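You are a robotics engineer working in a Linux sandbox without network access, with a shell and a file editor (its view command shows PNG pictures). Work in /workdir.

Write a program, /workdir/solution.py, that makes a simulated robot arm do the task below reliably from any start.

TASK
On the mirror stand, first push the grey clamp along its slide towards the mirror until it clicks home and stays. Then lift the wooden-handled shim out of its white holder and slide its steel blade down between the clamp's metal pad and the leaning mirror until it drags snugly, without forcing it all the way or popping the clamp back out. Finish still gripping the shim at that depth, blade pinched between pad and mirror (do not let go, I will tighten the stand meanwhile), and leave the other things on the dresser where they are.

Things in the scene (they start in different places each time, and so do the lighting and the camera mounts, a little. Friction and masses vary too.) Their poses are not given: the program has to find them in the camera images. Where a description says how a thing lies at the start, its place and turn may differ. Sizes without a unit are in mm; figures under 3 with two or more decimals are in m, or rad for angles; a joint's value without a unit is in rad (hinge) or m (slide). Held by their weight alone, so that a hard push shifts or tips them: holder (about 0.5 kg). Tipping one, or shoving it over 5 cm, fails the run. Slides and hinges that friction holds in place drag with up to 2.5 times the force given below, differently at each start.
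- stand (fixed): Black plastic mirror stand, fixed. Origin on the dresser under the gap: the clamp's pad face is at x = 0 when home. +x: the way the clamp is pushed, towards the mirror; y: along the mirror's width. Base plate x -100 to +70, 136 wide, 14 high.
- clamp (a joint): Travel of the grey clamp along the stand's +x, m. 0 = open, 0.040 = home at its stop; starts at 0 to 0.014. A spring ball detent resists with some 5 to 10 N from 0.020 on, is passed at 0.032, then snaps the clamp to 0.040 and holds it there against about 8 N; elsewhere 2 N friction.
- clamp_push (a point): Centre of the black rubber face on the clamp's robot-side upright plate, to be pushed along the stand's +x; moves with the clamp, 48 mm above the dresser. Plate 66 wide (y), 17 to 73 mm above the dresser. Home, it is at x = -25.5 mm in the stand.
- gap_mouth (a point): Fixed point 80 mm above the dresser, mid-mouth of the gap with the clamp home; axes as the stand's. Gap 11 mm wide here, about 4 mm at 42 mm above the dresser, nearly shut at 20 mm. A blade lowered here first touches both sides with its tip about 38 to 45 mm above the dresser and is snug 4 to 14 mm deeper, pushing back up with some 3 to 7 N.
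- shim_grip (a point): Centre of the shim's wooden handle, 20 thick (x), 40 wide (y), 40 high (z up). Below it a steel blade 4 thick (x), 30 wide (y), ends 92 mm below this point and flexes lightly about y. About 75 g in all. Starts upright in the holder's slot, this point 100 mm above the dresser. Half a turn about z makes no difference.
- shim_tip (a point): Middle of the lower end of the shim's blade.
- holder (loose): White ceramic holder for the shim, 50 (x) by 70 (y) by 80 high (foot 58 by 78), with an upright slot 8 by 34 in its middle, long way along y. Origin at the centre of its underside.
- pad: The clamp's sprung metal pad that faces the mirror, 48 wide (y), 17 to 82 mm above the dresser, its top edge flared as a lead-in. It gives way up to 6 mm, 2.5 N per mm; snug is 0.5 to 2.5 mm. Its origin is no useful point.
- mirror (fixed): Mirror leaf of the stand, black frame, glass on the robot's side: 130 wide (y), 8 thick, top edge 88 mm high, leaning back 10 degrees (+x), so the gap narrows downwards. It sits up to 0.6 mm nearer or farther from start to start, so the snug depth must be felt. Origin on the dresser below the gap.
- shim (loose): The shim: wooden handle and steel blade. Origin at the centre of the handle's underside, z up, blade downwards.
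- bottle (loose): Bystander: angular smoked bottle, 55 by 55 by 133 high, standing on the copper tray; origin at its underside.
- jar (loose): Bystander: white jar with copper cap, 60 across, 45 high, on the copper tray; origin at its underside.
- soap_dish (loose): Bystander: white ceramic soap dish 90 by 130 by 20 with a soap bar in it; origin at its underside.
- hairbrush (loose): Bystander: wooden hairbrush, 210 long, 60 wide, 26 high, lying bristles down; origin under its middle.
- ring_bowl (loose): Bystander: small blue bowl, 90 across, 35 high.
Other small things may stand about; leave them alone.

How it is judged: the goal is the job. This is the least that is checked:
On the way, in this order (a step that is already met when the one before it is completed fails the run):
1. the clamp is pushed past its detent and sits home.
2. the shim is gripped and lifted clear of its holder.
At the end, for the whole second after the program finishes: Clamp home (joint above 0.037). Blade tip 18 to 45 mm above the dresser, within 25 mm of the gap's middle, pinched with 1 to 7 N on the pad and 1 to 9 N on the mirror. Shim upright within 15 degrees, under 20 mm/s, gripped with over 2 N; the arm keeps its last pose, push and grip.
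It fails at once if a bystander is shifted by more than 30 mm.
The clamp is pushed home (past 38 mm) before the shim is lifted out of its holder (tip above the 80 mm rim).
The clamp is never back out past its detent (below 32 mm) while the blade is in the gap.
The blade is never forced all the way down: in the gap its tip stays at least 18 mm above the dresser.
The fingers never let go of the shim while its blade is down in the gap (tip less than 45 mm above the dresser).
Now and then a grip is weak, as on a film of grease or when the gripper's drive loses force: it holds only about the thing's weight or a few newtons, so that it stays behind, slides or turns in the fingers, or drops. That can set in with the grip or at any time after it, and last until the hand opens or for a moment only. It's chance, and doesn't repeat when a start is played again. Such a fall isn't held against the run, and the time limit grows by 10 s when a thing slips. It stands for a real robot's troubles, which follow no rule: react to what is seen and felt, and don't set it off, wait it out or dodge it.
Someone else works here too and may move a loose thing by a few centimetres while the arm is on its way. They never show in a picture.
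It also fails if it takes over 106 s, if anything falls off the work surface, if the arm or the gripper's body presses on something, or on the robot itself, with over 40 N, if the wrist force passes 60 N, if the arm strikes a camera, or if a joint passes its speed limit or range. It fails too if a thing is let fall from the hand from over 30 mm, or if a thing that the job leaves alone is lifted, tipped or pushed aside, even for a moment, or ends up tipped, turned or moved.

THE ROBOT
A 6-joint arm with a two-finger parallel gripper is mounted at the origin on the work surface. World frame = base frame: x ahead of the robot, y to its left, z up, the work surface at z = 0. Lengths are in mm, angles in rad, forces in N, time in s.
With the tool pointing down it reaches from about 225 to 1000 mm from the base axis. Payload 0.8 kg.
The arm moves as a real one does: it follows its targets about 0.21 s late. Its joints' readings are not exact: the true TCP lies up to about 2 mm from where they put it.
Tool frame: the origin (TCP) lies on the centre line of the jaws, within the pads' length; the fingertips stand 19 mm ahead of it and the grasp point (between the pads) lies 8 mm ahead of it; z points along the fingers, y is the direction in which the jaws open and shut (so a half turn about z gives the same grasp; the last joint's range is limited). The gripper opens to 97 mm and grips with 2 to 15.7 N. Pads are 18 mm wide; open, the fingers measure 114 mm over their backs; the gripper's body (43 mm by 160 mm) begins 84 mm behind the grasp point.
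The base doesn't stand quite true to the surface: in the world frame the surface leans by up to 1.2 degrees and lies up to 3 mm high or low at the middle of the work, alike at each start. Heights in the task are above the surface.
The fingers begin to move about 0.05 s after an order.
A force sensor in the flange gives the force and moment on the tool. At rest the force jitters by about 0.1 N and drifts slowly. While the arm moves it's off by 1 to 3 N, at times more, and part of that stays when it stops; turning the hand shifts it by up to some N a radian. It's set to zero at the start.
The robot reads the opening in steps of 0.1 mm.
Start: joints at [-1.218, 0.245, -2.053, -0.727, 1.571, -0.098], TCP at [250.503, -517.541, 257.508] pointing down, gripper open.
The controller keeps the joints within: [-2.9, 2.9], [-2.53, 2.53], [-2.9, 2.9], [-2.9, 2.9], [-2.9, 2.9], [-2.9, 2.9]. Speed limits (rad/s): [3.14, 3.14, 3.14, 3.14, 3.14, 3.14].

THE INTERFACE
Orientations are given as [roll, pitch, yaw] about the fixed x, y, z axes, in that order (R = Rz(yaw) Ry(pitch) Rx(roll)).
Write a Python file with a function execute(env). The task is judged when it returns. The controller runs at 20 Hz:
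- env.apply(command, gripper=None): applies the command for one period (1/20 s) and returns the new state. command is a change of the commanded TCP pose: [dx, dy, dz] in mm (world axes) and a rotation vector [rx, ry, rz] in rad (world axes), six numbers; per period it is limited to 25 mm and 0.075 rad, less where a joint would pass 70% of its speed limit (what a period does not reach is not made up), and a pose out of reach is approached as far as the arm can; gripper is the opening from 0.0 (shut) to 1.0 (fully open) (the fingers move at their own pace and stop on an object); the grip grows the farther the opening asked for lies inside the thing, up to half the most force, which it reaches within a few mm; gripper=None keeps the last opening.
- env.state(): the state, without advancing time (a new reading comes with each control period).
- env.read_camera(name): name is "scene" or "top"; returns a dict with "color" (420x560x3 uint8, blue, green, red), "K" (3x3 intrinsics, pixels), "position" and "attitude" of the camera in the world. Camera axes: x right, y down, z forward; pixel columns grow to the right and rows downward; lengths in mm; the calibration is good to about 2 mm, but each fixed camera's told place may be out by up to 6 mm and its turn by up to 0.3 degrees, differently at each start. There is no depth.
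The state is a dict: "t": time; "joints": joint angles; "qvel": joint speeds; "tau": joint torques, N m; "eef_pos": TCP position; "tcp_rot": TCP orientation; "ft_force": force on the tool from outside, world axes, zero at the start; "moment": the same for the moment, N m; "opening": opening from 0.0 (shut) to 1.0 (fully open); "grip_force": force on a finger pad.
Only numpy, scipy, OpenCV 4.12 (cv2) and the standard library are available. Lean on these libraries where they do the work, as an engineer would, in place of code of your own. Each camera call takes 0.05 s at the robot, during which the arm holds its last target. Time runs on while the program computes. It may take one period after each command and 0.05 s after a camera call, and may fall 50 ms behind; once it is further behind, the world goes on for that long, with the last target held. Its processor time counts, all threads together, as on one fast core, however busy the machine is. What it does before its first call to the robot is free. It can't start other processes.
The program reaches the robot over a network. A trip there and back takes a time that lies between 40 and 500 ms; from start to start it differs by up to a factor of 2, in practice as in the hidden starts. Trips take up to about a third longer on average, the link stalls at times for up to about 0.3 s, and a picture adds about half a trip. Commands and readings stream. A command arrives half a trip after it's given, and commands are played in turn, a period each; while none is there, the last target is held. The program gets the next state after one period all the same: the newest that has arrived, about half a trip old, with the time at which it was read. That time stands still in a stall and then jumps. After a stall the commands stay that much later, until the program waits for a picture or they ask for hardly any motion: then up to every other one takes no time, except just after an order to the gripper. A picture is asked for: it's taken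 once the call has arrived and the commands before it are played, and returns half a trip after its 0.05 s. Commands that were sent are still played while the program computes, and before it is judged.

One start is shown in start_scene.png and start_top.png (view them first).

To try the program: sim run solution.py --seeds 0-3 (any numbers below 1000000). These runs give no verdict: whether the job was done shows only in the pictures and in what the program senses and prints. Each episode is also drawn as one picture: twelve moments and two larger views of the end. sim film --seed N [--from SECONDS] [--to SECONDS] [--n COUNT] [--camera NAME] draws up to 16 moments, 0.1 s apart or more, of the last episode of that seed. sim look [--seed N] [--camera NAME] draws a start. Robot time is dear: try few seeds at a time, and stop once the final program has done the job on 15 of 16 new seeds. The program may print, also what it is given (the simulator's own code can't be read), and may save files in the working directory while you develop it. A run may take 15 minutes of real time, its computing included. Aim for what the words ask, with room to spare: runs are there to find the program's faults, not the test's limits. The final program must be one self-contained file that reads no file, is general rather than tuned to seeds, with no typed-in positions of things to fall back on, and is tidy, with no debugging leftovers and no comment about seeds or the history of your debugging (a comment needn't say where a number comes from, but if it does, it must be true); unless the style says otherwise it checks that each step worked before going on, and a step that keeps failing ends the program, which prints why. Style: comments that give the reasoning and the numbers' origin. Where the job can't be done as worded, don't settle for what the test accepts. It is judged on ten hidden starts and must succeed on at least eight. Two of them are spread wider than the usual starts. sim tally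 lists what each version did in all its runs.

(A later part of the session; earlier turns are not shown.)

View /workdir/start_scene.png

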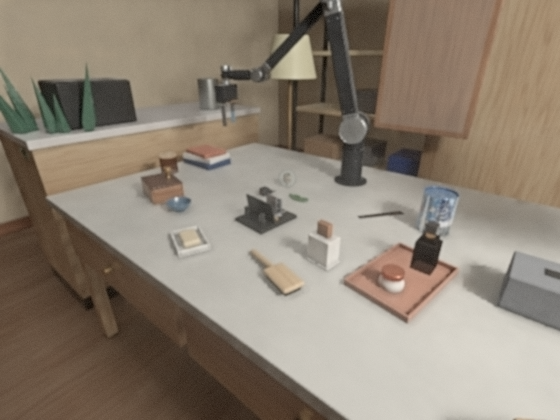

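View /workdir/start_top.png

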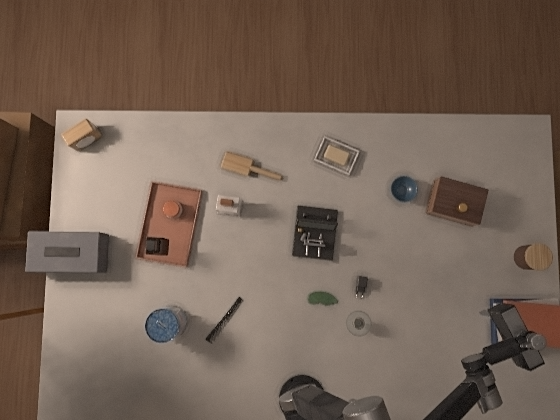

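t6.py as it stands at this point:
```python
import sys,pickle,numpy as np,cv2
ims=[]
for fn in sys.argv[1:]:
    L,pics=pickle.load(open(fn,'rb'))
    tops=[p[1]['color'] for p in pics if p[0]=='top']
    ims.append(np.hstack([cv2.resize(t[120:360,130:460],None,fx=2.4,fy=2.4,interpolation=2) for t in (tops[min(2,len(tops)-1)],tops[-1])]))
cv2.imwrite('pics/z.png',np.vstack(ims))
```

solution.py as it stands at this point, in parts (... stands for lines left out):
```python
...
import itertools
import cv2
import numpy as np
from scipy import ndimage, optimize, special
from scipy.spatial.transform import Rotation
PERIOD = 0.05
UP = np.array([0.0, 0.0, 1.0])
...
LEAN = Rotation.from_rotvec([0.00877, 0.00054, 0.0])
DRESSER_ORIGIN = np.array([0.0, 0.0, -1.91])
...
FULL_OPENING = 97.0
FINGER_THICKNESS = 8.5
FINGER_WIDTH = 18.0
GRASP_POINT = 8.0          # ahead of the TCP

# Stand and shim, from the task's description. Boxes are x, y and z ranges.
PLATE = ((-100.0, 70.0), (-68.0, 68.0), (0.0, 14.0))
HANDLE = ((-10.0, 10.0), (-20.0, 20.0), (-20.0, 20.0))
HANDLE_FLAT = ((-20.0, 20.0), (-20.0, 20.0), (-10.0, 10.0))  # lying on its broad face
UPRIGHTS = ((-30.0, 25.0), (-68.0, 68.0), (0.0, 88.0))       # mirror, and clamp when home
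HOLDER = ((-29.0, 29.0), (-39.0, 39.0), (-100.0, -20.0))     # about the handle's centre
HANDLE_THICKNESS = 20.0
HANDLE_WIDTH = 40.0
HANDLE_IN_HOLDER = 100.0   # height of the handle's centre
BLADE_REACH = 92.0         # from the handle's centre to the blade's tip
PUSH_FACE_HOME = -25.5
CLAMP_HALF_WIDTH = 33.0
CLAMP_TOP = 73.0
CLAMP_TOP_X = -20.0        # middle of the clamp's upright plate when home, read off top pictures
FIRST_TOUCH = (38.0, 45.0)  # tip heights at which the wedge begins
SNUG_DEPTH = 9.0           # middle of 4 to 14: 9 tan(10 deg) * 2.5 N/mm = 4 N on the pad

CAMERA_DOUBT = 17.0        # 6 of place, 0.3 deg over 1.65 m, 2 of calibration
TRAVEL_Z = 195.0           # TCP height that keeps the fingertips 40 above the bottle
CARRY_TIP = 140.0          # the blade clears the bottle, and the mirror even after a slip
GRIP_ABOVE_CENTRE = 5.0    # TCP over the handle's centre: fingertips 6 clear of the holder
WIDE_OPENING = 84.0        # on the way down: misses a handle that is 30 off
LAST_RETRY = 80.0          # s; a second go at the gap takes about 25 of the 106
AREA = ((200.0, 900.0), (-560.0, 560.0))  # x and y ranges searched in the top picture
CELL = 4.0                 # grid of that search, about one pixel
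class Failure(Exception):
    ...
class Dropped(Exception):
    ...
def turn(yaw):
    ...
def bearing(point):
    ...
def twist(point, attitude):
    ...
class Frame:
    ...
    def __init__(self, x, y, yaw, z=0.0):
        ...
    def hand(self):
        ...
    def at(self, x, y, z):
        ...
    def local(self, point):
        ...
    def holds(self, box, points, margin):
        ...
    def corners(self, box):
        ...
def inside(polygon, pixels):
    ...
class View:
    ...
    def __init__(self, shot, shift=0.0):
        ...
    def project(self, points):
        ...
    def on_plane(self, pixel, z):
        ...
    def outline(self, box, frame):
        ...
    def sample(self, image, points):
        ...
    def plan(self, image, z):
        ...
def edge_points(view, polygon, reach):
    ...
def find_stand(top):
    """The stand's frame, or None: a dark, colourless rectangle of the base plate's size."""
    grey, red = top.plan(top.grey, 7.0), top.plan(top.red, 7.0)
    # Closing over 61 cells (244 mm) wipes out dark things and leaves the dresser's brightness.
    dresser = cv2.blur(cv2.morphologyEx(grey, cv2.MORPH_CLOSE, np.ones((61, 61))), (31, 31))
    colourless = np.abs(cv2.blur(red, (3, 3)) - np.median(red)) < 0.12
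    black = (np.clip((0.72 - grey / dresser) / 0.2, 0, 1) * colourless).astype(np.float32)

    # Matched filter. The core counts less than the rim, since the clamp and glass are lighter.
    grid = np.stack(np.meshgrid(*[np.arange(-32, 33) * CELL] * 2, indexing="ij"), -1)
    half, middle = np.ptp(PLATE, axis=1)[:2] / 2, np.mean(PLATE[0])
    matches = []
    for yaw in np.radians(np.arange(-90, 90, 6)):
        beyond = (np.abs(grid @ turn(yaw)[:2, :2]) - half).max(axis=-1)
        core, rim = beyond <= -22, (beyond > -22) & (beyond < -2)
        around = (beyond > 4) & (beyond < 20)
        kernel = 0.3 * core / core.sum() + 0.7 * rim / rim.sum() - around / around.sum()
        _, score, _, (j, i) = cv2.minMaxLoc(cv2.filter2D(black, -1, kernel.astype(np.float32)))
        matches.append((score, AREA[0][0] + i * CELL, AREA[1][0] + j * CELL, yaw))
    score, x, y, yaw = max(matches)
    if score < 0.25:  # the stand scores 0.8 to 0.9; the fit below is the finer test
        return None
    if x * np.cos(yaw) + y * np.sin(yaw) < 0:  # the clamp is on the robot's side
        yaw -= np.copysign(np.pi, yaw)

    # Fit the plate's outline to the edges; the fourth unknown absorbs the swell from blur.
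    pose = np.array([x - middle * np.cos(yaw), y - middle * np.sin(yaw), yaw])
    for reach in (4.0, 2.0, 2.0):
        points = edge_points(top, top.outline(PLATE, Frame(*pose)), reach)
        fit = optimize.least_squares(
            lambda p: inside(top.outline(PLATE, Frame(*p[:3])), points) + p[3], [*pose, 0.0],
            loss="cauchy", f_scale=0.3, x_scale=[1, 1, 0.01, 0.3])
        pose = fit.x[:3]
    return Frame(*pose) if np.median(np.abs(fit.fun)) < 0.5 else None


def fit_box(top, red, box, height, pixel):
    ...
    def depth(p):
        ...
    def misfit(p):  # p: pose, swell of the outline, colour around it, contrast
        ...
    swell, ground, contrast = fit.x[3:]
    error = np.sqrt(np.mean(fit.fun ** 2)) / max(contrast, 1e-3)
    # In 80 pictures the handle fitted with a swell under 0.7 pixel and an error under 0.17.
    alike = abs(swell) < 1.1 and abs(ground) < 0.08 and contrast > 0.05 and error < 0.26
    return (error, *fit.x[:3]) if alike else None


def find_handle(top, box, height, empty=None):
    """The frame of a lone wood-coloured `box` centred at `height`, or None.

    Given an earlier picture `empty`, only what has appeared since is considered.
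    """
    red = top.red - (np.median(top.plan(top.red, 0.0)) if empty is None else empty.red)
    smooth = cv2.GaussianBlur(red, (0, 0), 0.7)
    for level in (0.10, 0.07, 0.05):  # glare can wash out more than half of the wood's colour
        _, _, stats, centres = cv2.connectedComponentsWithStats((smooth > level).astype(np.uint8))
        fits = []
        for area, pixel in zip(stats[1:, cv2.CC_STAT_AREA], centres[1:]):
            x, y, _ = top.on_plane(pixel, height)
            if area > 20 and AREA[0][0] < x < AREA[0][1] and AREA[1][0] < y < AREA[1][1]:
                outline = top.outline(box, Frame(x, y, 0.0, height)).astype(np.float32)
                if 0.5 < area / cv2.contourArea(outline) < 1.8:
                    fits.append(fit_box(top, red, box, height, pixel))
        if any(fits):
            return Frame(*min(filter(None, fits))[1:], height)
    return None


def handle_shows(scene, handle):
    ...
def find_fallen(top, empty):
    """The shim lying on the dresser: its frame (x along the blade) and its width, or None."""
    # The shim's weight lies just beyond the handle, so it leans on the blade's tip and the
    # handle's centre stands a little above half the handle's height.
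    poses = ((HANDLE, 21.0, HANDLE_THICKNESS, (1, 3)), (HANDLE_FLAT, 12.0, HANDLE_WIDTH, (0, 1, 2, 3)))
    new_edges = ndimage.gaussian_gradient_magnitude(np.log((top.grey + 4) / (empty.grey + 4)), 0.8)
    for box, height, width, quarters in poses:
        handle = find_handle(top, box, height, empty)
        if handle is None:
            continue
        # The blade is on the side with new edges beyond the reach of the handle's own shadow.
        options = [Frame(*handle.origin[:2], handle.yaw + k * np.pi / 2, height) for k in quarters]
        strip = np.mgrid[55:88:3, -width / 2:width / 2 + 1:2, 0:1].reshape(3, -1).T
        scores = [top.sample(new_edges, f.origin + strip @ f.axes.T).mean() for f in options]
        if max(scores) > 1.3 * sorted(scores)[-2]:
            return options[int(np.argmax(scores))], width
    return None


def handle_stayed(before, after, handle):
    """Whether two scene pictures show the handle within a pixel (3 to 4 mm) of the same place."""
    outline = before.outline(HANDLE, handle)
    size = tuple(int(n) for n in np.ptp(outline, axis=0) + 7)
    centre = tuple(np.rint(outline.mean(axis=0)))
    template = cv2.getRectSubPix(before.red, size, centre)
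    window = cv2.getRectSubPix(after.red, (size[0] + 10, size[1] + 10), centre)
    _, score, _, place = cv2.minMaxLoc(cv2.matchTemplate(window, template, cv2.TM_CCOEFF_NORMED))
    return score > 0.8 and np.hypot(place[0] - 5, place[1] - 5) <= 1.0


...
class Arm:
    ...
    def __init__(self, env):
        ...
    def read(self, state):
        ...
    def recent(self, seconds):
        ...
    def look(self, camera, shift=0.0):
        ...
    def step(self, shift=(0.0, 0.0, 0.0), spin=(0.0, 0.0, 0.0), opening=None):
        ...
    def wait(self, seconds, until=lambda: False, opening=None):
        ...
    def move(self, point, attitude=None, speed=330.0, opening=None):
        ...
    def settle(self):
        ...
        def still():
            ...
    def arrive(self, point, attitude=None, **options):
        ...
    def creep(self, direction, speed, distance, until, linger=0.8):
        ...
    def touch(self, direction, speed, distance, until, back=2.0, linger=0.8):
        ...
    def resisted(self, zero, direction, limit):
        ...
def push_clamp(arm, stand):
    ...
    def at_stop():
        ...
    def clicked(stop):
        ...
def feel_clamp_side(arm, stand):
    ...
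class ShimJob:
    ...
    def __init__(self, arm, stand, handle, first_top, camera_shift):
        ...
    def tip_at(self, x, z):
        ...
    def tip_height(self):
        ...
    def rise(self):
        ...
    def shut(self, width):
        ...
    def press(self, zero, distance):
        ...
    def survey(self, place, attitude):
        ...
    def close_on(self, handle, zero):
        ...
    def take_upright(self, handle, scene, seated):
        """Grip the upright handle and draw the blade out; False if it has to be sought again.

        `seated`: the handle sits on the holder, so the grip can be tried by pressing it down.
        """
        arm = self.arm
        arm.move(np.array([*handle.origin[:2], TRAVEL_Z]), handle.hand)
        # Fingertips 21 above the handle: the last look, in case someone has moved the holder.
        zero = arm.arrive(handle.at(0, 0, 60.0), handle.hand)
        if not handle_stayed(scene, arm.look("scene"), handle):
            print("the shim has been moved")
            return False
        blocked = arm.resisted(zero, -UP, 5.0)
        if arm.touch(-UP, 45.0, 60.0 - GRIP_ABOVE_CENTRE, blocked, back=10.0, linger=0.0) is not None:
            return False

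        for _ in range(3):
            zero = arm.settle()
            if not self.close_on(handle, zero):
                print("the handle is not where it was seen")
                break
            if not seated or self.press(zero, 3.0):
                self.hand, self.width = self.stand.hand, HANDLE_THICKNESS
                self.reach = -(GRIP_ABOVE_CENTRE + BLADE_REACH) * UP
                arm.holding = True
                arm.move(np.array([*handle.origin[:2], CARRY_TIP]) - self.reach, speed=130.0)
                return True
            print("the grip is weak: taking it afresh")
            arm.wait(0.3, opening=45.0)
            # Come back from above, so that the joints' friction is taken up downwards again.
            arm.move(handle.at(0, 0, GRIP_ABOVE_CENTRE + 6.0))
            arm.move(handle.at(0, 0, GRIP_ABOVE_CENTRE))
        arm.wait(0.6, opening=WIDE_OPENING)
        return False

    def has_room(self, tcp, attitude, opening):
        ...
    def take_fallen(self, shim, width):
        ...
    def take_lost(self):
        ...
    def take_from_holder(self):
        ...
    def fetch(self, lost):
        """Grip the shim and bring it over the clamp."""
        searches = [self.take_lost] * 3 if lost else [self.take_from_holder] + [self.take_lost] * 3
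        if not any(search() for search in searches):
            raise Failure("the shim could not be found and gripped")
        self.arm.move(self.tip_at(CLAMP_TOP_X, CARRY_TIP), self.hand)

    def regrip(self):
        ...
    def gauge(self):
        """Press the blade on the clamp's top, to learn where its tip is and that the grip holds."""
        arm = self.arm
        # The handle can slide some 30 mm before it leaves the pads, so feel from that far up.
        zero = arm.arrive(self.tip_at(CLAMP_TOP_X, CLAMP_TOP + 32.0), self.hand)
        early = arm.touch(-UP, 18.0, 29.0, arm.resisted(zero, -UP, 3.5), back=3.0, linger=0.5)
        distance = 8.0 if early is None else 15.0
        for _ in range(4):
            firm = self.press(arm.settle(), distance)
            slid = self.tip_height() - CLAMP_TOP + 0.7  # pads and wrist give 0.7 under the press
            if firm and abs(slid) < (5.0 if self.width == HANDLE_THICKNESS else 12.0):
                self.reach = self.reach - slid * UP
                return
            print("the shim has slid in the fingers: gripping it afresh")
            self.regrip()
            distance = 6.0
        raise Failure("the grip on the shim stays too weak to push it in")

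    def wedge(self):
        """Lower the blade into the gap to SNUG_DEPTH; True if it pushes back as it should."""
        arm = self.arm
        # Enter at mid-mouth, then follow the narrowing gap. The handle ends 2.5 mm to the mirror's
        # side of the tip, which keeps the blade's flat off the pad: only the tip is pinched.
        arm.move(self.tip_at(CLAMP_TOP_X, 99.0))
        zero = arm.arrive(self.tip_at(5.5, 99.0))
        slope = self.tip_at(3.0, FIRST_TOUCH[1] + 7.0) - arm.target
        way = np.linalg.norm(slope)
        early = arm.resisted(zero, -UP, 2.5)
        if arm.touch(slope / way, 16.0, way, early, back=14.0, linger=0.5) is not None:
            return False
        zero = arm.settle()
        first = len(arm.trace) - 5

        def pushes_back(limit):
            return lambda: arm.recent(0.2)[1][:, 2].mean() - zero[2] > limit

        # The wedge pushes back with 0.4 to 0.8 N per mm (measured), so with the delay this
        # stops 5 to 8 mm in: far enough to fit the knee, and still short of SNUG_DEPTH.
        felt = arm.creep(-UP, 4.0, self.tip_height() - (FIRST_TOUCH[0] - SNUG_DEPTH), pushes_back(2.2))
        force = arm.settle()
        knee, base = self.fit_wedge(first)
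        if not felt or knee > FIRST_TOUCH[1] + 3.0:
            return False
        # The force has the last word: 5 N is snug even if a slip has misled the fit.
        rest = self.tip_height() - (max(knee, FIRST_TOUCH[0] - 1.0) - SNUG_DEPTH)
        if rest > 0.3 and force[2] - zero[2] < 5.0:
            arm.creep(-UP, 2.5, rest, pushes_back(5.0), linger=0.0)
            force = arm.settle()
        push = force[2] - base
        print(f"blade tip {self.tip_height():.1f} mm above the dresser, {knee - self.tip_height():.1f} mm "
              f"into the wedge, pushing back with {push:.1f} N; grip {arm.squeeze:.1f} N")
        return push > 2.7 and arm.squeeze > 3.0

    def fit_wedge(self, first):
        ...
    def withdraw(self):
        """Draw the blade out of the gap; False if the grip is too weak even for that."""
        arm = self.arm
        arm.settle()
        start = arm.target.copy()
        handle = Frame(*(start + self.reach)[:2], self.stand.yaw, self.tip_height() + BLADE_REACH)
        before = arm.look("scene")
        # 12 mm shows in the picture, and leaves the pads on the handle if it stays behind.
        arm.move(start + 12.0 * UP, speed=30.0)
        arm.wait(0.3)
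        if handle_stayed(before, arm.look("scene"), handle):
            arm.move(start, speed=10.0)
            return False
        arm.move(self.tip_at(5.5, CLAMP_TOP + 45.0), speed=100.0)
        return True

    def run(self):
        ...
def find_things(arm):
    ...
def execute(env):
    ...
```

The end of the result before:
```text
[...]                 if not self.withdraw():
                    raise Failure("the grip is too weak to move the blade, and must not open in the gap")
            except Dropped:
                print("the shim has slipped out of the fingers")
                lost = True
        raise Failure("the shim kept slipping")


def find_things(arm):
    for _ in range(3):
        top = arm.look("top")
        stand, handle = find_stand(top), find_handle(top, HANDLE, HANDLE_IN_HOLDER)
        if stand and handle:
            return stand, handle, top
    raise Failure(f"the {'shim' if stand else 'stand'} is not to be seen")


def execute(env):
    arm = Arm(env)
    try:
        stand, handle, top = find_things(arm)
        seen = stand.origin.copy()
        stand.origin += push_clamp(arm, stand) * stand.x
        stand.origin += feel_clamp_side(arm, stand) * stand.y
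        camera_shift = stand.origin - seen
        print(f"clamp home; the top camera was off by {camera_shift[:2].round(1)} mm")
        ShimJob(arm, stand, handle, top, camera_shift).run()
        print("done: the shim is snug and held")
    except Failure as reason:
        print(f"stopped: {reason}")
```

```bash
cd /workdir; python3 - <<'E'
s=open('solution.py').read()
def rep(a,b):
    global s
    assert a in s,a
    s=s.replace(a,b)
rep("the stand scores 0.8 to 0.9","the stand scores 0.7 to 0.9")
rep("# pads and wrist give 0.7 under the press","# the press takes up 0.7 (measured)")
rep("weight lies just beyond the handle","weight lies beyond the handle")
rep('''with 0.4 to 0.8 N per mm (measured), so with the delay this
        # stops 5 to 8 mm in: far enough to fit the knee, and still short of SNUG_DEPTH.''','''with about 0.4 to 0.8 N per mm (measured), so with the delay
        # this stops some 6 to 9 mm in: far enough to fit the knee, and well short of too tight.''')
rep('''        self.arm.move(self.tip_at(CLAMP_TOP_X, CARRY_TIP), self.hand)

''','''
''')
rep('"""Grip the shim and bring it over the clamp."""','"""Grip the shim and lift it upright to the carrying height."""')
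rep('''        # The handle can slide some 30 mm''','''        arm.move(self.tip_at(CLAMP_TOP_X, CARRY_TIP), self.hand)
        # The handle can slide some 30 mm''')
rep("self.tip_at(5.5, CLAMP_TOP + 45.0), speed=100.0","self.tip_at(MOUTH_X, CARRY_TIP), speed=130.0")
rep("self.tip_at(5.5, 99.0)","self.tip_at(MOUTH_X, 99.0)")
rep("FIRST_TOUCH = (","MOUTH_X = 5.5              # middle of the gap's 11 mm mouth\nFIRST_TOUCH = (")
rep("# Enter at mid-mouth, then follow the narrowing gap. The handle ends 2.5 mm to the mirror's\n        # side of the tip, which keeps the blade's flat off the pad: only the tip is pinched.","# Cross 11 above the mirror's top, enter at mid-mouth and follow the narrowing gap. The\n        # handle ends 2.5 mm to the mirror's side of the tip, which keeps the blade's flat off\n        # the pad: only the tip is pinched.")
open('solution.py','w').write(s)
E
sed -n 305,520p solution.py
echo '{"fn":"take_upright","notfn":"press","z":108,"delay":0,"len":0.3,"opening":22}' > inj.json; sim run dev.py --seeds 24 | grep -v -e drawn
echo '{"fn":"wedge","delay":6.5,"len":7.5,"opening":20.6}' > inj.json; sim run dev.py --seeds 25 | grep -v -e drawn
```

```text

    def __init__(self, env):
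        self.env = env
        self.trace = []       # time, position and force of each new reading
        self.stale = 0        # periods since the last new reading
        self.holding = False
        self.read(env.state())
        self.target, self.attitude = self.pos.copy(), self.rot

    def read(self, state):
        self.t = state["t"]
        self.pos = LEAN.inv().apply(np.asarray(state["eef_pos"]) - DRESSER_ORIGIN)
        self.rot = LEAN.inv() * Rotation.from_euler("xyz", state["tcp_rot"])
        self.force = LEAN.inv().apply(np.array(state["ft_force"]))
        self.opening = state["opening"] * FULL_OPENING
        self.squeeze = state["grip_force"]
        self.stale += 1
        if not self.trace or self.t > self.trace[-1][0]:
            self.trace.append(np.array([self.t, *self.pos, *self.force]))
            self.stale = 0
        if self.holding and self.opening < HANDLE_THICKNESS - 5:
            self.holding = False
            raise Dropped

    def recent(self, seconds):
        """Positions and forces read over the last `seconds`."""
        rows = np.array(self.trace[-int(seconds / PERIOD) - 8:])
        rows = rows[rows[:, 0] >= self.t - seconds]
        return rows[:, 1:4], rows[:, 4:7]

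    def look(self, camera, shift=0.0):
        return View(self.env.read_camera(camera), shift)

    def step(self, shift=(0.0, 0.0, 0.0), spin=(0.0, 0.0, 0.0), opening=None):
        self.target = self.target + shift
        self.attitude = Rotation.from_rotvec(spin) * self.attitude
        gripper = None if opening is None else opening / FULL_OPENING
        self.read(self.env.apply([*LEAN.apply(shift), *LEAN.apply(spin)], gripper))

    def wait(self, seconds, until=lambda: False, opening=None):
        """Hold still; True as soon as `until` is."""
        for _ in range(round(seconds / PERIOD)):
            self.step(opening=opening)
            if until():
                return True
        return False

    def move(self, point, attitude=None, speed=330.0, opening=None):
        """Straight move, cosine profile: at most `speed`, 1.1 rad/s and 0.8 m/s^2."""
        shift = point - self.target
        spin = np.zeros(3) if attitude is None else (attitude * self.attitude.inv()).as_rotvec()
        if abs(twist(self.target, self.attitude) + bearing(point) - bearing(self.target) - spin[2]) > np.pi:
            spin *= 1 - 2 * np.pi / max(np.linalg.norm(spin), 1e-6)  # the short way crosses the joint's stop
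        distance = np.linalg.norm(shift)
        seconds = max(np.pi / 2 * max(distance / speed, np.linalg.norm(spin) / 1.1),
                      np.pi * np.sqrt(distance / 1600.0), 2 * PERIOD)
        phase = np.linspace(0.0, np.pi, int(np.ceil(seconds / PERIOD)) + 1)
        for share in np.diff((1 - np.cos(phase)) / 2):
            self.step(shift * share, spin * share, opening)

    def settle(self):
        """Wait until the arm has caught up and stands still; returns the force at rest."""
        start = self.t

        def still():
            places, _ = self.recent(0.25)
            return self.t > start + 0.75 and len(places) >= 4 and np.ptp(places, axis=0).max() < 0.15

        self.wait(3.0, still)
        return self.recent(0.25)[1].mean(axis=0)

    def arrive(self, point, attitude=None, **options):
        """Move in free air and trim off what is left of the way; returns the force at rest."""
        self.move(point, attitude, **options)
        force = self.settle()
        if np.linalg.norm(self.pos - point) > 10.0:
            raise Failure(f"the hand stopped at {self.pos.round()} on its way to {point.round()}")
        self.target, self.attitude = self.pos.copy(), self.rot
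        self.move(point, attitude)
        return force

    def creep(self, direction, speed, distance, until, linger=0.8):
        """Advance until `until` is true (returns True) or `distance` is covered and played."""
        while distance > 1e-6:
            # While the link stalls nothing can be felt, so no more motion is queued.
            stride = min(speed * PERIOD, distance) if self.stale < 2 else 0.0
            distance -= stride
            self.step(direction * stride)
            if until():
                return True
        return self.wait(linger, until)

    def touch(self, direction, speed, distance, until, back=2.0, linger=0.8):
        """Creep to a contact and recoil `back` from it at once; returns its place, or None."""
        if not self.creep(direction, speed, distance, until, linger):
            return None
        contact = self.pos.copy()
        self.move(self.target - direction * ((self.target - contact) @ direction + back))
        return contact

    def resisted(self, zero, direction, limit):
        """A test for `limit` N against a motion along `direction`."""
        return lambda: (zero - self.force) @ direction > limit


# ------------------------------------------------------------------------------- clamp

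def push_clamp(arm, stand):
    """Push the clamp home with the shut fingers; returns how far the stand's x was off."""
    z = 62.0  # the fingertips, 19 lower, cover the rubber's centre and clear the rails
    home = PUSH_FACE_HOME - FINGER_THICKNESS
    start = home - 40.0 - CAMERA_DOUBT - 2.0  # just behind a fully open clamp
    arm.move(stand.at(start, 0, TRAVEL_Z), stand.hand, opening=0.0)
    zero = arm.arrive(stand.at(start, 0, z), stand.hand, speed=200.0)

    def at_stop():
        # Slide and detent take up to about 17 N but keep giving way; only at the stop does
        # the force climb by more than the slide's 5 N while the fingers stand still.
        places, forces = arm.recent(1.2)
        unmoved = (arm.pos - places) @ stand.x < 0.5
        push = (zero - arm.force) @ stand.x
        return push > 23.0 or (push > 9.0 and np.ptp(forces[unmoved] @ stand.x) > 7.5)

    def clicked(stop):
        # The detent peaks 8 before home and then draws the clamp in: the push must have dropped.
        rows = np.array(arm.trace[first:])
        short, push = (stop - rows[:, 1:4]) @ stand.x, (zero - rows[:, 4:7]) @ stand.x
        detent, beyond = push[(short > 6.0) & (short < 22.0)], push[(short > 0.3) & (short <= 6.0)]
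        return detent.size > 0 and beyond.size > 0 and detent.max() - beyond.min() > 4.0

    first = len(arm.trace)
    # The quick part ends short of the detent's peak however wrong the camera is.
    quick = home - 8.0 - CAMERA_DOUBT - start
    arm.creep(stand.x, 25.0, quick, arm.resisted(zero, stand.x, 10.0), linger=0.0)
    for _ in range(3):
        left = home + CAMERA_DOUBT + 8.0 - stand.local(arm.target)[0]
        stop = arm.touch(stand.x, 6.5, left, at_stop, back=9.0)
        if stop is None:
            break
        if clicked(stop):
            return stand.local(stop)[0] - home
        arm.settle()
    raise Failure("the clamp did not click home")


def feel_clamp_side(arm, stand):
    """Touch the edge of the clamp's plate; returns how far the stand's y was off."""
    z = 72.0
    side = -CLAMP_HALF_WIDTH - FINGER_WIDTH / 2  # the detent takes up the +y side
    start = side - CAMERA_DOUBT - 3.0
    arm.move(stand.at(stand.local(arm.target)[0], start, z))
    arm.move(stand.at(CLAMP_TOP_X - 3.0, start, z))
    zero = arm.settle()
    contact = arm.touch(stand.y, 6.0, 2 * CAMERA_DOUBT + 5.0, arm.resisted(zero, stand.y, 3.0), back=6.0)
    if contact is None:
        raise Failure("the side of the clamp is not where the camera saw it")
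    return stand.local(contact)[1] - side


# -------------------------------------------------------------------------------- shim

class ShimJob:
    """Fetches the shim and wedges it, going back a step whenever the grip gives way."""

    def __init__(self, arm, stand, handle, first_top, camera_shift):
        self.arm, self.stand, self.camera_shift = arm, stand, camera_shift
        self.holder = handle    # where the handle was last seen in the holder
        self.empty = first_top  # the dresser before anything could fall on it
        self.hand = None        # the attitude that holds the blade upright, square to the gap
        self.reach = None       # from the TCP to the blade's tip in that attitude
        self.width = None       # of the handle between the jaws

    def tip_at(self, x, z):
        return self.stand.at(x, 0, z) - self.reach

    def tip_height(self):
        return self.arm.pos[2] + self.reach[2]

    def rise(self):
        self.arm.move(np.array([*self.arm.target[:2], max(self.arm.target[2], TRAVEL_Z)]))

    def shut(self, width):
        """Shut the fingers fully; True if they have stopped on something of this width."""
        arm = self.arm
        arm.wait(1.5, lambda: arm.opening < width + 1.5, opening=0.0)
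        arm.wait(0.2)
        return abs(arm.opening - width) < 2.5

    def press(self, zero, distance):
        """Press the shim on what is under it; True if the grip bears what the wedge will ask.

        At 1.5 mm/s the delay takes a firm grip from 2 N on to about 7 N; a weak one slides.
        """
        arm = self.arm
        borne = arm.resisted(zero, -UP, 4.5)
        if not arm.creep(-UP, 1.5, distance, arm.resisted(zero, -UP, 2.0)):
            return False
        return (arm.wait(0.7, borne) or arm.creep(-UP, 1.5, 1.0, borne)) and arm.squeeze > 4.0

    def survey(self, place, attitude):
        """Take both pictures with the open hand waiting above `place`."""
        arm = self.arm
        self.rise()
        arm.move(np.array([*place[:2], TRAVEL_Z]), attitude, opening=WIDE_OPENING)
        arm.wait(0.2)
        # Scene first: whatever is moved after it, the last look before the grip will notice.
        return arm.look("scene"), arm.look("top", self.camera_shift)

    def close_on(self, handle, zero):
        """Shut the fingers gently on the upright handle; False if it is not between them."""
        arm = self.arm
        for opening in np.arange(arm.opening, HANDLE_THICKNESS - 4.0, -2.5):
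            arm.step(opening=opening)
            # About 1.5 N at this height rocks the holder: give up on a contact over 7 mm early.
            if arm.opening > HANDLE_THICKNESS + 14.0 and abs((arm.force - zero) @ handle.x) > 1.2:
                return False
seed 24: ran (79.08 s, 0.11 s of it while the program computed)
  peaks (forces smoothed over 0.04 s; joint_speed as a share of its limit): {'wrist_N': 24.7, 'joint_speed': 0.34}
  printed:
    clamp home; the top camera was off by [  6.5 -10.6] mm
    the grip is weak: taking it afresh
    INJECT 37.7917 [492.98 219.59 111.4 ]
    the shim has slipped out of the fingers
    blade tip 30.9 mm above the dresser, 9.1 mm into the wedge, pushing back with 3.2 N; grip 7.9 N
    done: the shim is snug and held
    /workdir/data/run_223269841.pkl
1 run
seed 25: ran (58.54 s, 0.12 s of it while the program computed)
  peaks (forces smoothed over 0.04 s; joint_speed as a share of its limit): {'wrist_N': 26.54, 'joint_speed': 0.36}
  printed:
    clamp home; the top camera was off by [8.8 0.2] mm
    the shim has been moved
    the shim has been moved
    the shim has been moved
    the shim has been moved
    stopped: the shim could not be found and gripped
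    /workdir/data/run_223316204.pkl
1 run
```

```bash
cd /workdir; cat > t10.py <<'E'
import pickle,numpy as np,cv2,sys
G={};exec(open('solution.py').read(),G)
L,pics=pickle.load(open(sys.argv[1],'rb'))
h=G['find_handle'](G['View'](pics[0][1]),G['HANDLE'],100.);print(h.origin,h.yaw)
o=[]
for n,sh,s in [p for p in pics if p[0]=='scene'][:4]:
    v=G['View'](sh);c=tuple(v.project(h.origin).round())
    a=cv2.resize(cv2.getRectSubPix(sh['color'],(51,61),c),None,fx=7,fy=7,interpolation=2)
    b=cv2.resize(np.clip(cv2.getRectSubPix(v.red,(51,61),c)*500+40,0,255).astype(np.uint8),None,fx=7,fy=7,interpolation=0)
    o.append(np.vstack([a,cv2.cvtColor(b,8)]))
cv2.imwrite('pics/z.png',np.hstack(o))
E
python3 t10.py data/run_223316204.pkl
```

View /workdir/pics/z.png

```text
[ 619.46465558 -259.40714932  100.        ] 0.262120321264517
```

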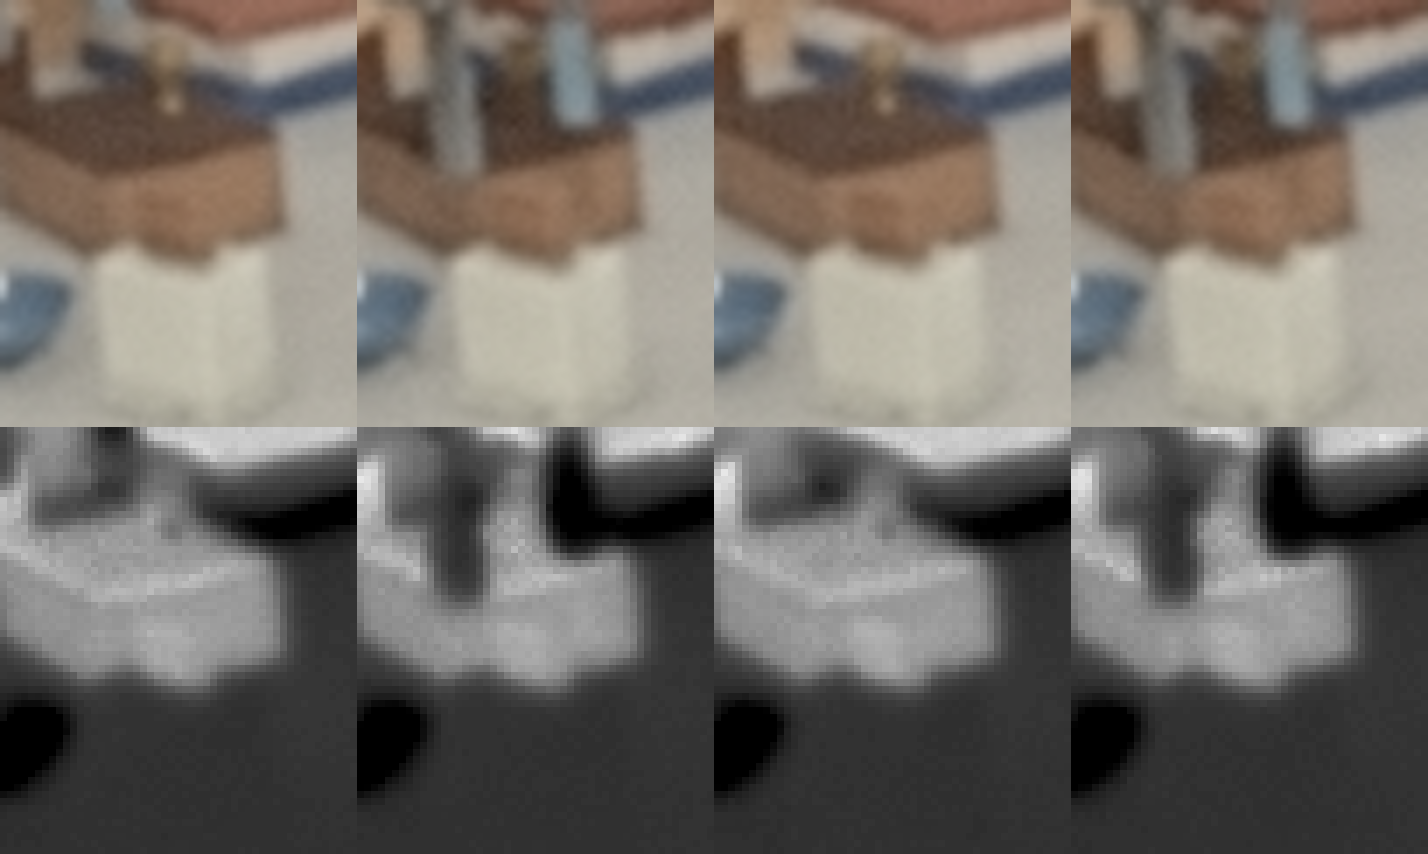

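```bash
cd /workdir; python3 - <<'E'
s=open('solution.py').read()
def rep(a,b):
    global s
    assert a in s,a
    s=s.replace(a,b)
rep('''def handle_stayed(before, after, handle):
    """Whether two scene pictures show the handle within a pixel (3 to 4 mm) of the same place."""
    outline = before.outline(HANDLE, handle)
    size = tuple(int(n) for n in np.ptp(outline, axis=0) + 7)
''','''def stayed(before, after, box, frame):
    """Whether two scene pictures show what is in `box` within a pixel (3 to 4 mm) of one place."""
    outline = before.outline(box, frame)
    size = tuple(int(n) for n in np.ptp(outline, axis=0) + 3)
''')
rep('''HANDLE_THICKNESS = 20.0
''','''HOLDER_RIM = ((-25.0, 25.0), (-35.0, 35.0), (-40.0, -10.0))  # with the handle's foot
HANDLE_THICKNESS = 20.0
''')
rep('''        # Fingertips 21 above the handle: the last look, in case someone has moved the holder.
        zero = arm.arrive(handle.at(0, 0, 60.0), handle.hand)
        if not handle_stayed(scene, arm.look("scene"), handle):
            print("the shim has been moved")
            return False
''','''        zero = arm.arrive(handle.at(0, 0, 60.0), handle.hand)  # fingertips 21 above the handle
        # The last look, in case someone has moved the holder. If the top camera has since found
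        # it where it was, the scene camera was misled and is not asked again.
        cleared = self.doubted is not None and np.linalg.norm(handle.origin - self.doubted) < 3.0
        if seated and not cleared and not stayed(scene, arm.look("scene"), HOLDER_RIM, handle):
            print("the holder seems to have been moved: looking again")
            self.doubted = handle.origin
            return False
''')
rep('''        self.hand = None        #''','''        self.doubted = None     # a place of the handle that the scene camera would not confirm
        self.hand = None        #''')
rep('if handle_stayed(before, arm.look("scene"), handle):','if stayed(before, arm.look("scene"), HANDLE, handle):')
rep("return push > 2.7 and","return push > 2.4 and")
open('solution.py','w').write(s)
E
cat > t11.py <<'E'
import pickle,glob,numpy as np,cv2
G={'D':[]};exec(open('solution.py').read().replace("    return score > 0.8","    D.append(round(score,2))\n    return score > 0.8"),G)
miss=0;n=0
for f in sorted(glob.glob('data/run_*')):
    L,pics=pickle.load(open(f,'rb'));S=[p[1] for p in pics if p[0]=='scene'];T=[p[1] for p in pics if p[0]=='top']
    if len(S)<3: continue
    h=G['find_handle'](G['View'](T[1]),G['HANDLE'],100.);a,b=G['View'](S[0]),G['View'](S[1]);G['D'].clear()
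    r=G['stayed'](a,b,G['HOLDER_RIM'],h);sc=G['D'][0];und=0
    for ang in np.arange(8)*np.pi/4:   # paste the holder 20 mm away
        d=a.project(h.origin+[20*np.cos(ang),20*np.sin(ang),0])-a.project(h.origin);M=np.float32([[1,0,d[0]],[0,1,d[1]]])
        m=np.zeros(b.red.shape,np.uint8)
        for bx in (G['HOLDER'],((-14,14),(-24,24),(-24,24))): cv2.fillConvexPoly(m,a.outline(bx,h).round().astype(np.int32),255)
        c=G['View'](S[1]);bg=cv2.inpaint(c.red,m,2,cv2.INPAINT_NS);w=cv2.warpAffine(m,M,(560,420))/255.
        c.red=(bg*(1-w)+w*cv2.warpAffine(c.red,M,(560,420))).astype(np.float32);und+=G['stayed'](a,c,G['HOLDER_RIM'],h)
    print(r,sc,und,end=' | ')
E
python3 t11.py; echo; sim run dev.py --seeds 25 | grep -v -e drawn
```

```text
True 1.0 0 | True 1.0 0 | True 1.0 0 | True 1.0 0 | True 1.0 0 | True 1.0 0 | True 1.0 0 | True 1.0 0 | True 1.0 0 | True 1.0 0 | True 1.0 0 | 
seed 25: ran (102.54 s, 0.1 s of it while the program computed)
  peaks (forces smoothed over 0.04 s; joint_speed as a share of its limit): {'wrist_N': 25.87, 'joint_speed': 0.36}
  printed:
    clamp home; the top camera was off by [8.8 0.2] mm
    INJECT 55.975 [505.23 212.53 148.19]
    the blade did not wedge as it should: it has slid in the fingers
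    the shim has slid in the fingers: gripping it afresh
    blade tip 34.3 mm above the dresser, 9.0 mm into the wedge, pushing back with 5.3 N; grip 7.9 N
    done: the shim is snug and held
    /workdir/data/run_223428329.pkl
1 run
Traceback (most recent call last):
  File "/workdir/t11.py", line 8, in <module>
    r=G['stayed'](a,b,G['HOLDER_RIM'],h);sc=G['D'][0];und=0
  File "<string>", line 286, in stayed
  File "<string>", line 144, in outline
AttributeError: 'NoneType' object has no attribute 'corners'
```

```bash
cd /workdir; sed -i 's/^LAST_RETRY = 80.0 .*/LAST_RETRY = 70.0          # s; a second go at the gap takes about 35 of the 106/' solution.py; sed -i 's/^    r=G\[.stayed.\]/    if h is None: continue\n&/' t11.py; python3 t11.py; echo; sim run solution.py --seeds 200-207 | grep -v drawn
```

```text
True 1.0 0 | True 1.0 0 | True 1.0 0 | True 1.0 0 | True 1.0 0 | True 1.0 0 | True 1.0 0 | True 1.0 0 | True 1.0 0 | True 1.0 0 | True 1.0 0 | True 1.0 0 | True 1.0 0 | True 1.0 0 | True 1.0 0 | True 1.0 0 | True 1.0 0 | True 0.99 0 | True 1.0 0 | True 1.0 0 | True 1.0 0 | True 1.0 0 | True 1.0 0 | True 1.0 0 | True 1.0 0 | True 1.0 0 | True 0.99 0 | True 1.0 0 | True 1.0 0 | True 1.0 0 | 
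seed 200: ran (59.75 s, 0.07 s of it while the program computed)
  peaks (forces smoothed over 0.04 s; joint_speed as a share of its limit): {'wrist_N': 24.46, 'joint_speed': 0.32}
  printed:
    clamp home; the top camera was off by [6.9 3.7] mm
    blade tip 34.2 mm above the dresser, 9.1 mm into the wedge, pushing back with 4.0 N; grip 7.9 N
    done: the shim is snug and held
seed 201: ran (62.35 s, 0.08 s of it while the program computed)
  peaks (forces smoothed over 0.04 s; joint_speed as a share of its limit): {'wrist_N': 25.92, 'joint_speed': 0.32}
  printed:
    clamp home; the top camera was off by [ 1.3 -4.6] mm
    blade tip 28.1 mm above the dresser, 9.1 mm into the wedge, pushing back with 4.3 N; grip 7.9 N
    done: the shim is snug and held
seed 202: ran (59.63 s, 0.07 s of it while the program computed)
  peaks (forces smoothed over 0.04 s; joint_speed as a share of its limit): {'wrist_N': 21.77, 'joint_speed': 0.32}
  printed:
    clamp home; the top camera was off by [-2.9  4.6] mm
    blade tip 30.0 mm above the dresser, 9.0 mm into the wedge, pushing back with 4.3 N; grip 7.9 N
    done: the shim is snug and held
seed 203: ran (57.34 s, 0.07 s of it while the program computed)
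  peaks (forces smoothed over 0.04 s; joint_speed as a share of its limit): {'wrist_N': 20.06, 'joint_speed': 0.39}
  printed:
    clamp home; the top camera was off by [  4.1 -10. ] mm
    blade tip 30.1 mm above the dresser, 9.1 mm into the wedge, pushing back with 3.8 N; grip 7.9 N
    done: the shim is snug and held
seed 204: ran (55.24 s, 0.07 s of it while the program computed)
  peaks (forces smoothed over 0.04 s; joint_speed as a share of its limit): {'wrist_N': 26.07, 'joint_speed': 0.32}
  printed:
    clamp home; the top camera was off by [-6.6  3.4] mm
    blade tip 33.1 mm above the dresser, 9.1 mm into the wedge, pushing back with 3.7 N; grip 7.9 N
    done: the shim is snug and held
seed 205: ran (59.79 s, 0.07 s of it while the program computed)
  peaks (forces smoothed over 0.04 s; joint_speed as a share of its limit): {'wrist_N': 29.16, 'joint_speed': 0.32}
  printed:
    clamp home; the top camera was off by [ 1.8 -2.1] mm
    blade tip 30.9 mm above the dresser, 9.3 mm into the wedge, pushing back with 4.1 N; grip 7.8 N
    done: the shim is snug and held
seed 206: ran (63.34 s, 0.08 s of it while the program computed)
  peaks (forces smoothed over 0.04 s; joint_speed as a share of its limit): {'wrist_N': 28.33, 'joint_speed': 0.35}
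  printed:
    clamp home; the top camera was off by [ 4.2 -2. ] mm
    blade tip 30.1 mm above the dresser, 9.2 mm into the wedge, pushing back with 4.6 N; grip 7.9 N
    done: the shim is snug and held
seed 207: ran (59.83 s, 0.07 s of it while the program computed)
  peaks (forces smoothed over 0.04 s; joint_speed as a share of its limit): {'wrist_N': 33.9, 'joint_speed': 0.28}
  printed:
    clamp home; the top camera was off by [7.8 1.1] mm
    blade tip 29.4 mm above the dresser, 9.9 mm into the wedge, pushing back with 4.0 N; grip 7.9 N
    done: the shim is snug and held
8 run
```

```bash
cd /workdir; sim run solution.py --seeds 208-215 | grep -v drawn; python3 - <<'E'
import cv2,glob,os,numpy as np
T=[]
for s in range(200,216):
    f=max(glob.glob(f'pics/film_*_{s}.png'),key=os.path.getmtime);im=cv2.imread(f)
    T.append(np.hstack([im[800:1050,130:480],im[800:1050,740:1090]]))
cv2.imwrite('pics/z.png',np.vstack([np.hstack(T[i:i+2]) for i in range(0,8,2)]));cv2.imwrite('pics/z2.png',np.vstack([np.hstack(T[i:i+2]) for i in range(8,16,2)]))
E
```

View /workdir/pics/z.png

View /workdir/pics/z2.png

```text
seed 208: ran (58.23 s, 0.07 s of it while the program computed)
  peaks (forces smoothed over 0.04 s; joint_speed as a share of its limit): {'wrist_N': 34.99, 'joint_speed': 0.29}
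  printed:
    clamp home; the top camera was off by [ 3.2 -0. ] mm
    blade tip 35.0 mm above the dresser, 8.8 mm into the wedge, pushing back with 5.4 N; grip 7.9 N
    done: the shim is snug and held
seed 209: ran (57.03 s, 0.07 s of it while the program computed)
  peaks (forces smoothed over 0.04 s; joint_speed as a share of its limit): {'wrist_N': 25.92, 'joint_speed': 0.4}
  printed:
    clamp home; the top camera was off by [0.7 6.3] mm
    blade tip 34.9 mm above the dresser, 9.1 mm into the wedge, pushing back with 4.9 N; grip 7.8 N
    done: the shim is snug and held
seed 210: ran (59.38 s, 0.07 s of it while the program computed)
  peaks (forces smoothed over 0.04 s; joint_speed as a share of its limit): {'wrist_N': 25.91, 'joint_speed': 0.38}
  printed:
    clamp home; the top camera was off by [-0.3 10.8] mm
    blade tip 33.1 mm above the dresser, 9.2 mm into the wedge, pushing back with 4.7 N; grip 7.9 N
    done: the shim is snug and held
seed 211: ran (61.33 s, 0.07 s of it while the program computed)
  peaks (forces smoothed over 0.04 s; joint_speed as a share of its limit): {'wrist_N': 27.16, 'joint_speed': 0.31}
  printed:
    clamp home; the top camera was off by [6.6 4. ] mm
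    blade tip 31.5 mm above the dresser, 9.0 mm into the wedge, pushing back with 4.1 N; grip 7.8 N
    done: the shim is snug and held
seed 212: ran (57.36 s, 0.07 s of it while the program computed)
  peaks (forces smoothed over 0.04 s; joint_speed as a share of its limit): {'wrist_N': 24.14, 'joint_speed': 0.32}
  printed:
    clamp home; the top camera was off by [-1.3  0.2] mm
    blade tip 31.3 mm above the dresser, 8.9 mm into the wedge, pushing back with 6.7 N; grip 7.9 N
    done: the shim is snug and held
seed 213: ran (57.72 s, 0.05 s of it while the program computed)
  peaks (forces smoothed over 0.04 s; joint_speed as a share of its limit): {'wrist_N': 27.23, 'joint_speed': 0.31}
  printed:
    clamp home; the top camera was off by [ 7.1 -7.4] mm
    blade tip 35.2 mm above the dresser, 9.3 mm into the wedge, pushing back with 4.8 N; grip 7.9 N
    done: the shim is snug and held
seed 214: ran (60.78 s, 0.07 s of it while the program computed)
  peaks (forces smoothed over 0.04 s; joint_speed as a share of its limit): {'wrist_N': 23.47, 'joint_speed': 0.28}
  printed:
    clamp home; the top camera was off by [4.8 7. ] mm
    blade tip 31.8 mm above the dresser, 9.0 mm into the wedge, pushing back with 5.3 N; grip 7.8 N
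    done: the shim is snug and held
seed 215: ran (58.97 s, 0.07 s of it while the program computed)
  peaks (forces smoothed over 0.04 s; joint_speed as a share of its limit): {'wrist_N': 27.27, 'joint_speed': 0.27}
  printed:
    clamp home; the top camera was off by [ 4.1 -2.8] mm
    blade tip 33.0 mm above the dresser, 9.2 mm into the wedge, pushing back with 5.2 N; grip 7.8 N
    done: the shim is snug and held
8 run
```

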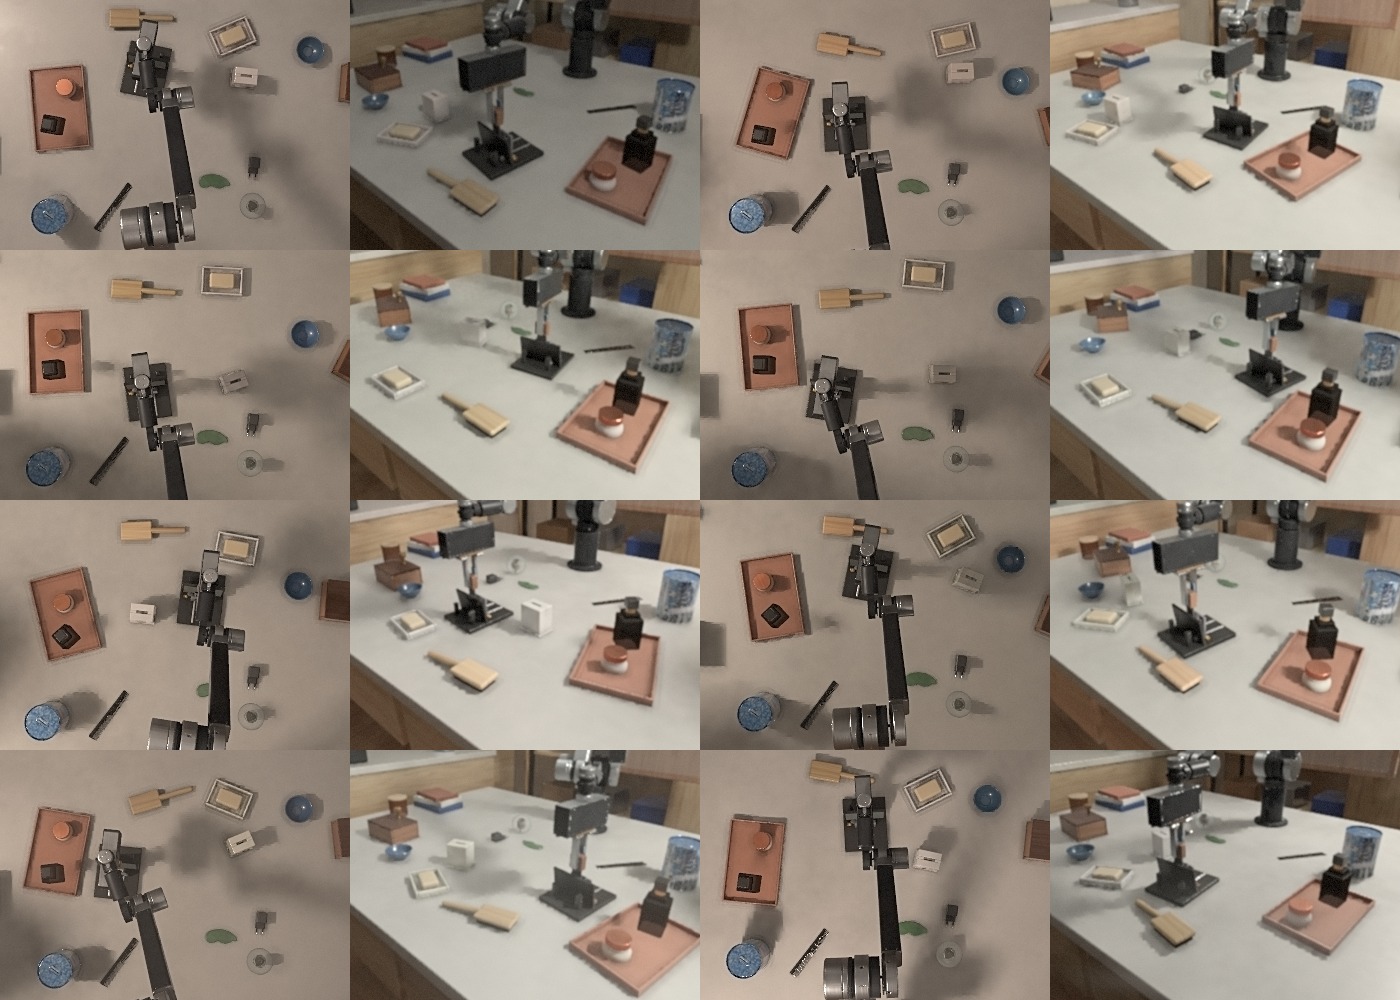

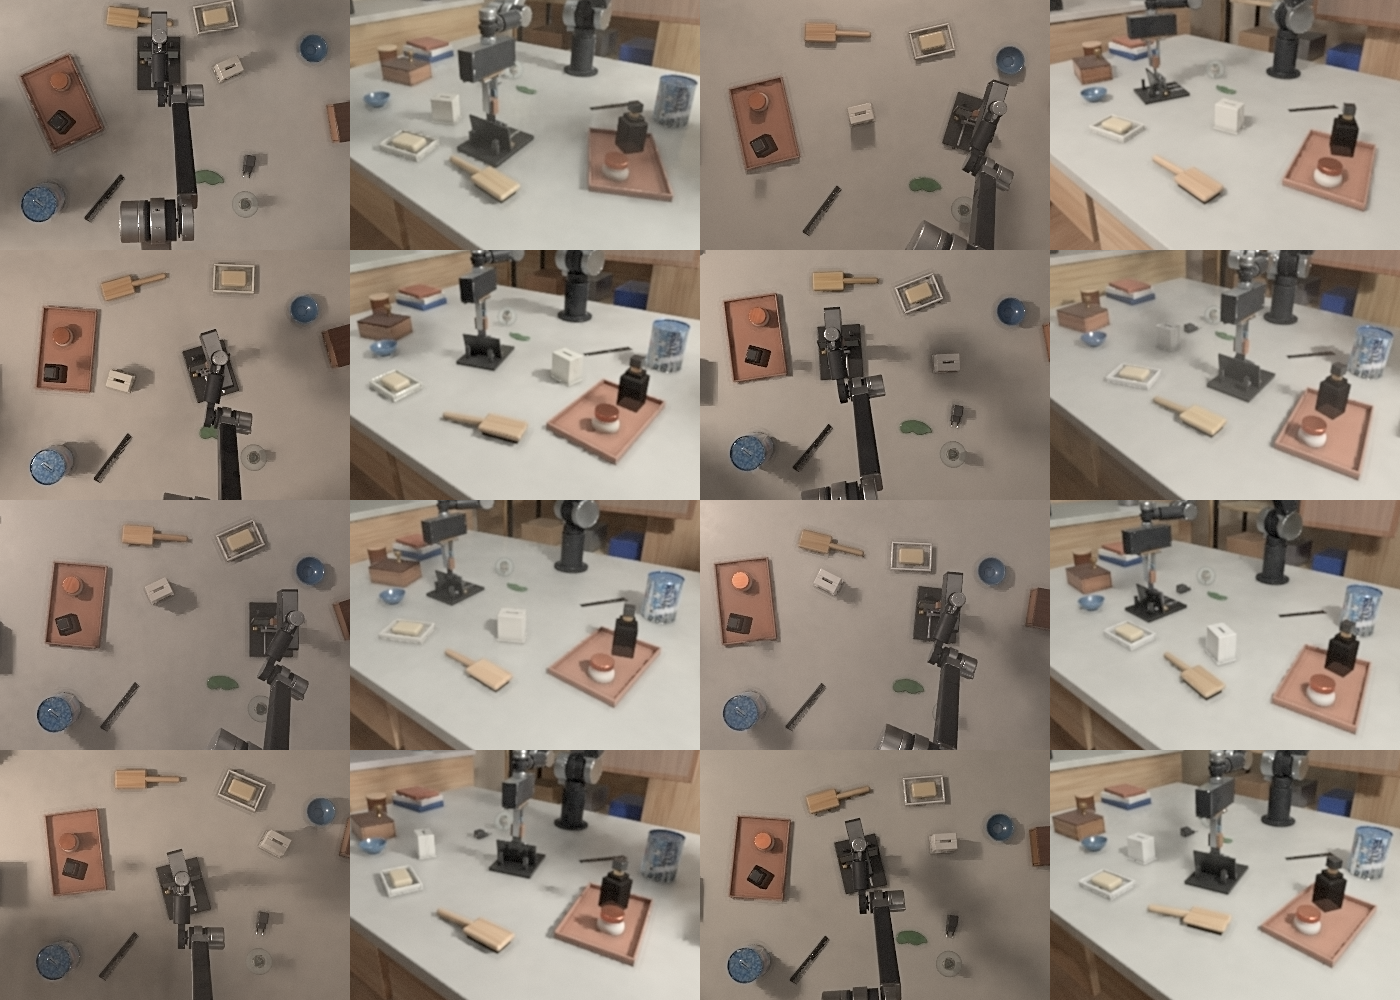

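```bash
cd /workdir; grep -n -i -E "print\(|seed|debug|open\(" solution.py; awk 'length>112' solution.py; wc -l solution.py; sim tally solution.py | tail -8
```

```text
537:            print("the holder seems to have been moved: looking again")
547:                print("the handle is not where it was seen")
555:            print("the grip is weak: taking it afresh")
686:            print("the shim has slid in the fingers: gripping it afresh")
723:        print(f"blade tip {self.tip_height():.1f} mm above the dresser, {knee - self.tip_height():.1f} mm "
769:                print("the blade did not wedge as it should: it has slid in the fingers")
775:                print("the shim has slipped out of the fingers")
797:        print(f"clamp home; the top camera was off by {camera_shift[:2].round(1)} mm")
799:        print("done: the shim is snug and held")
801:        print(f"stopped: {reason}")
801 solution.py
version 1, cap.py: 12 runs, on seeds 0-11; peak wrist force 0 N, highest fall 0 mm, largest shift of a thing to be left alone 0 mm
version 2, p1.py: 1 runs, on seeds 0; peak wrist force 54 N, highest fall 0 mm, largest shift of a thing to be left alone 0 mm
version 3, p2.py: 3 runs, on seeds 0-2; peak wrist force 33 N, highest fall 0 mm, largest shift of a thing to be left alone 0 mm
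version 4, dev.py: 15 runs, on seeds 0-14; peak wrist force 40 N, highest fall 0 mm, largest shift of a thing to be left alone 0 mm
version 5, dev.py: 18 runs, on seeds 15-25; peak wrist force 39 N, highest fall 114 mm, largest shift of a thing to be left alone 0 mm
version 6, solution.py as it stands: 16 runs, on seeds 200-215; peak wrist force 35 N, highest fall 0 mm, largest shift of a thing to be left alone 0 mm
```

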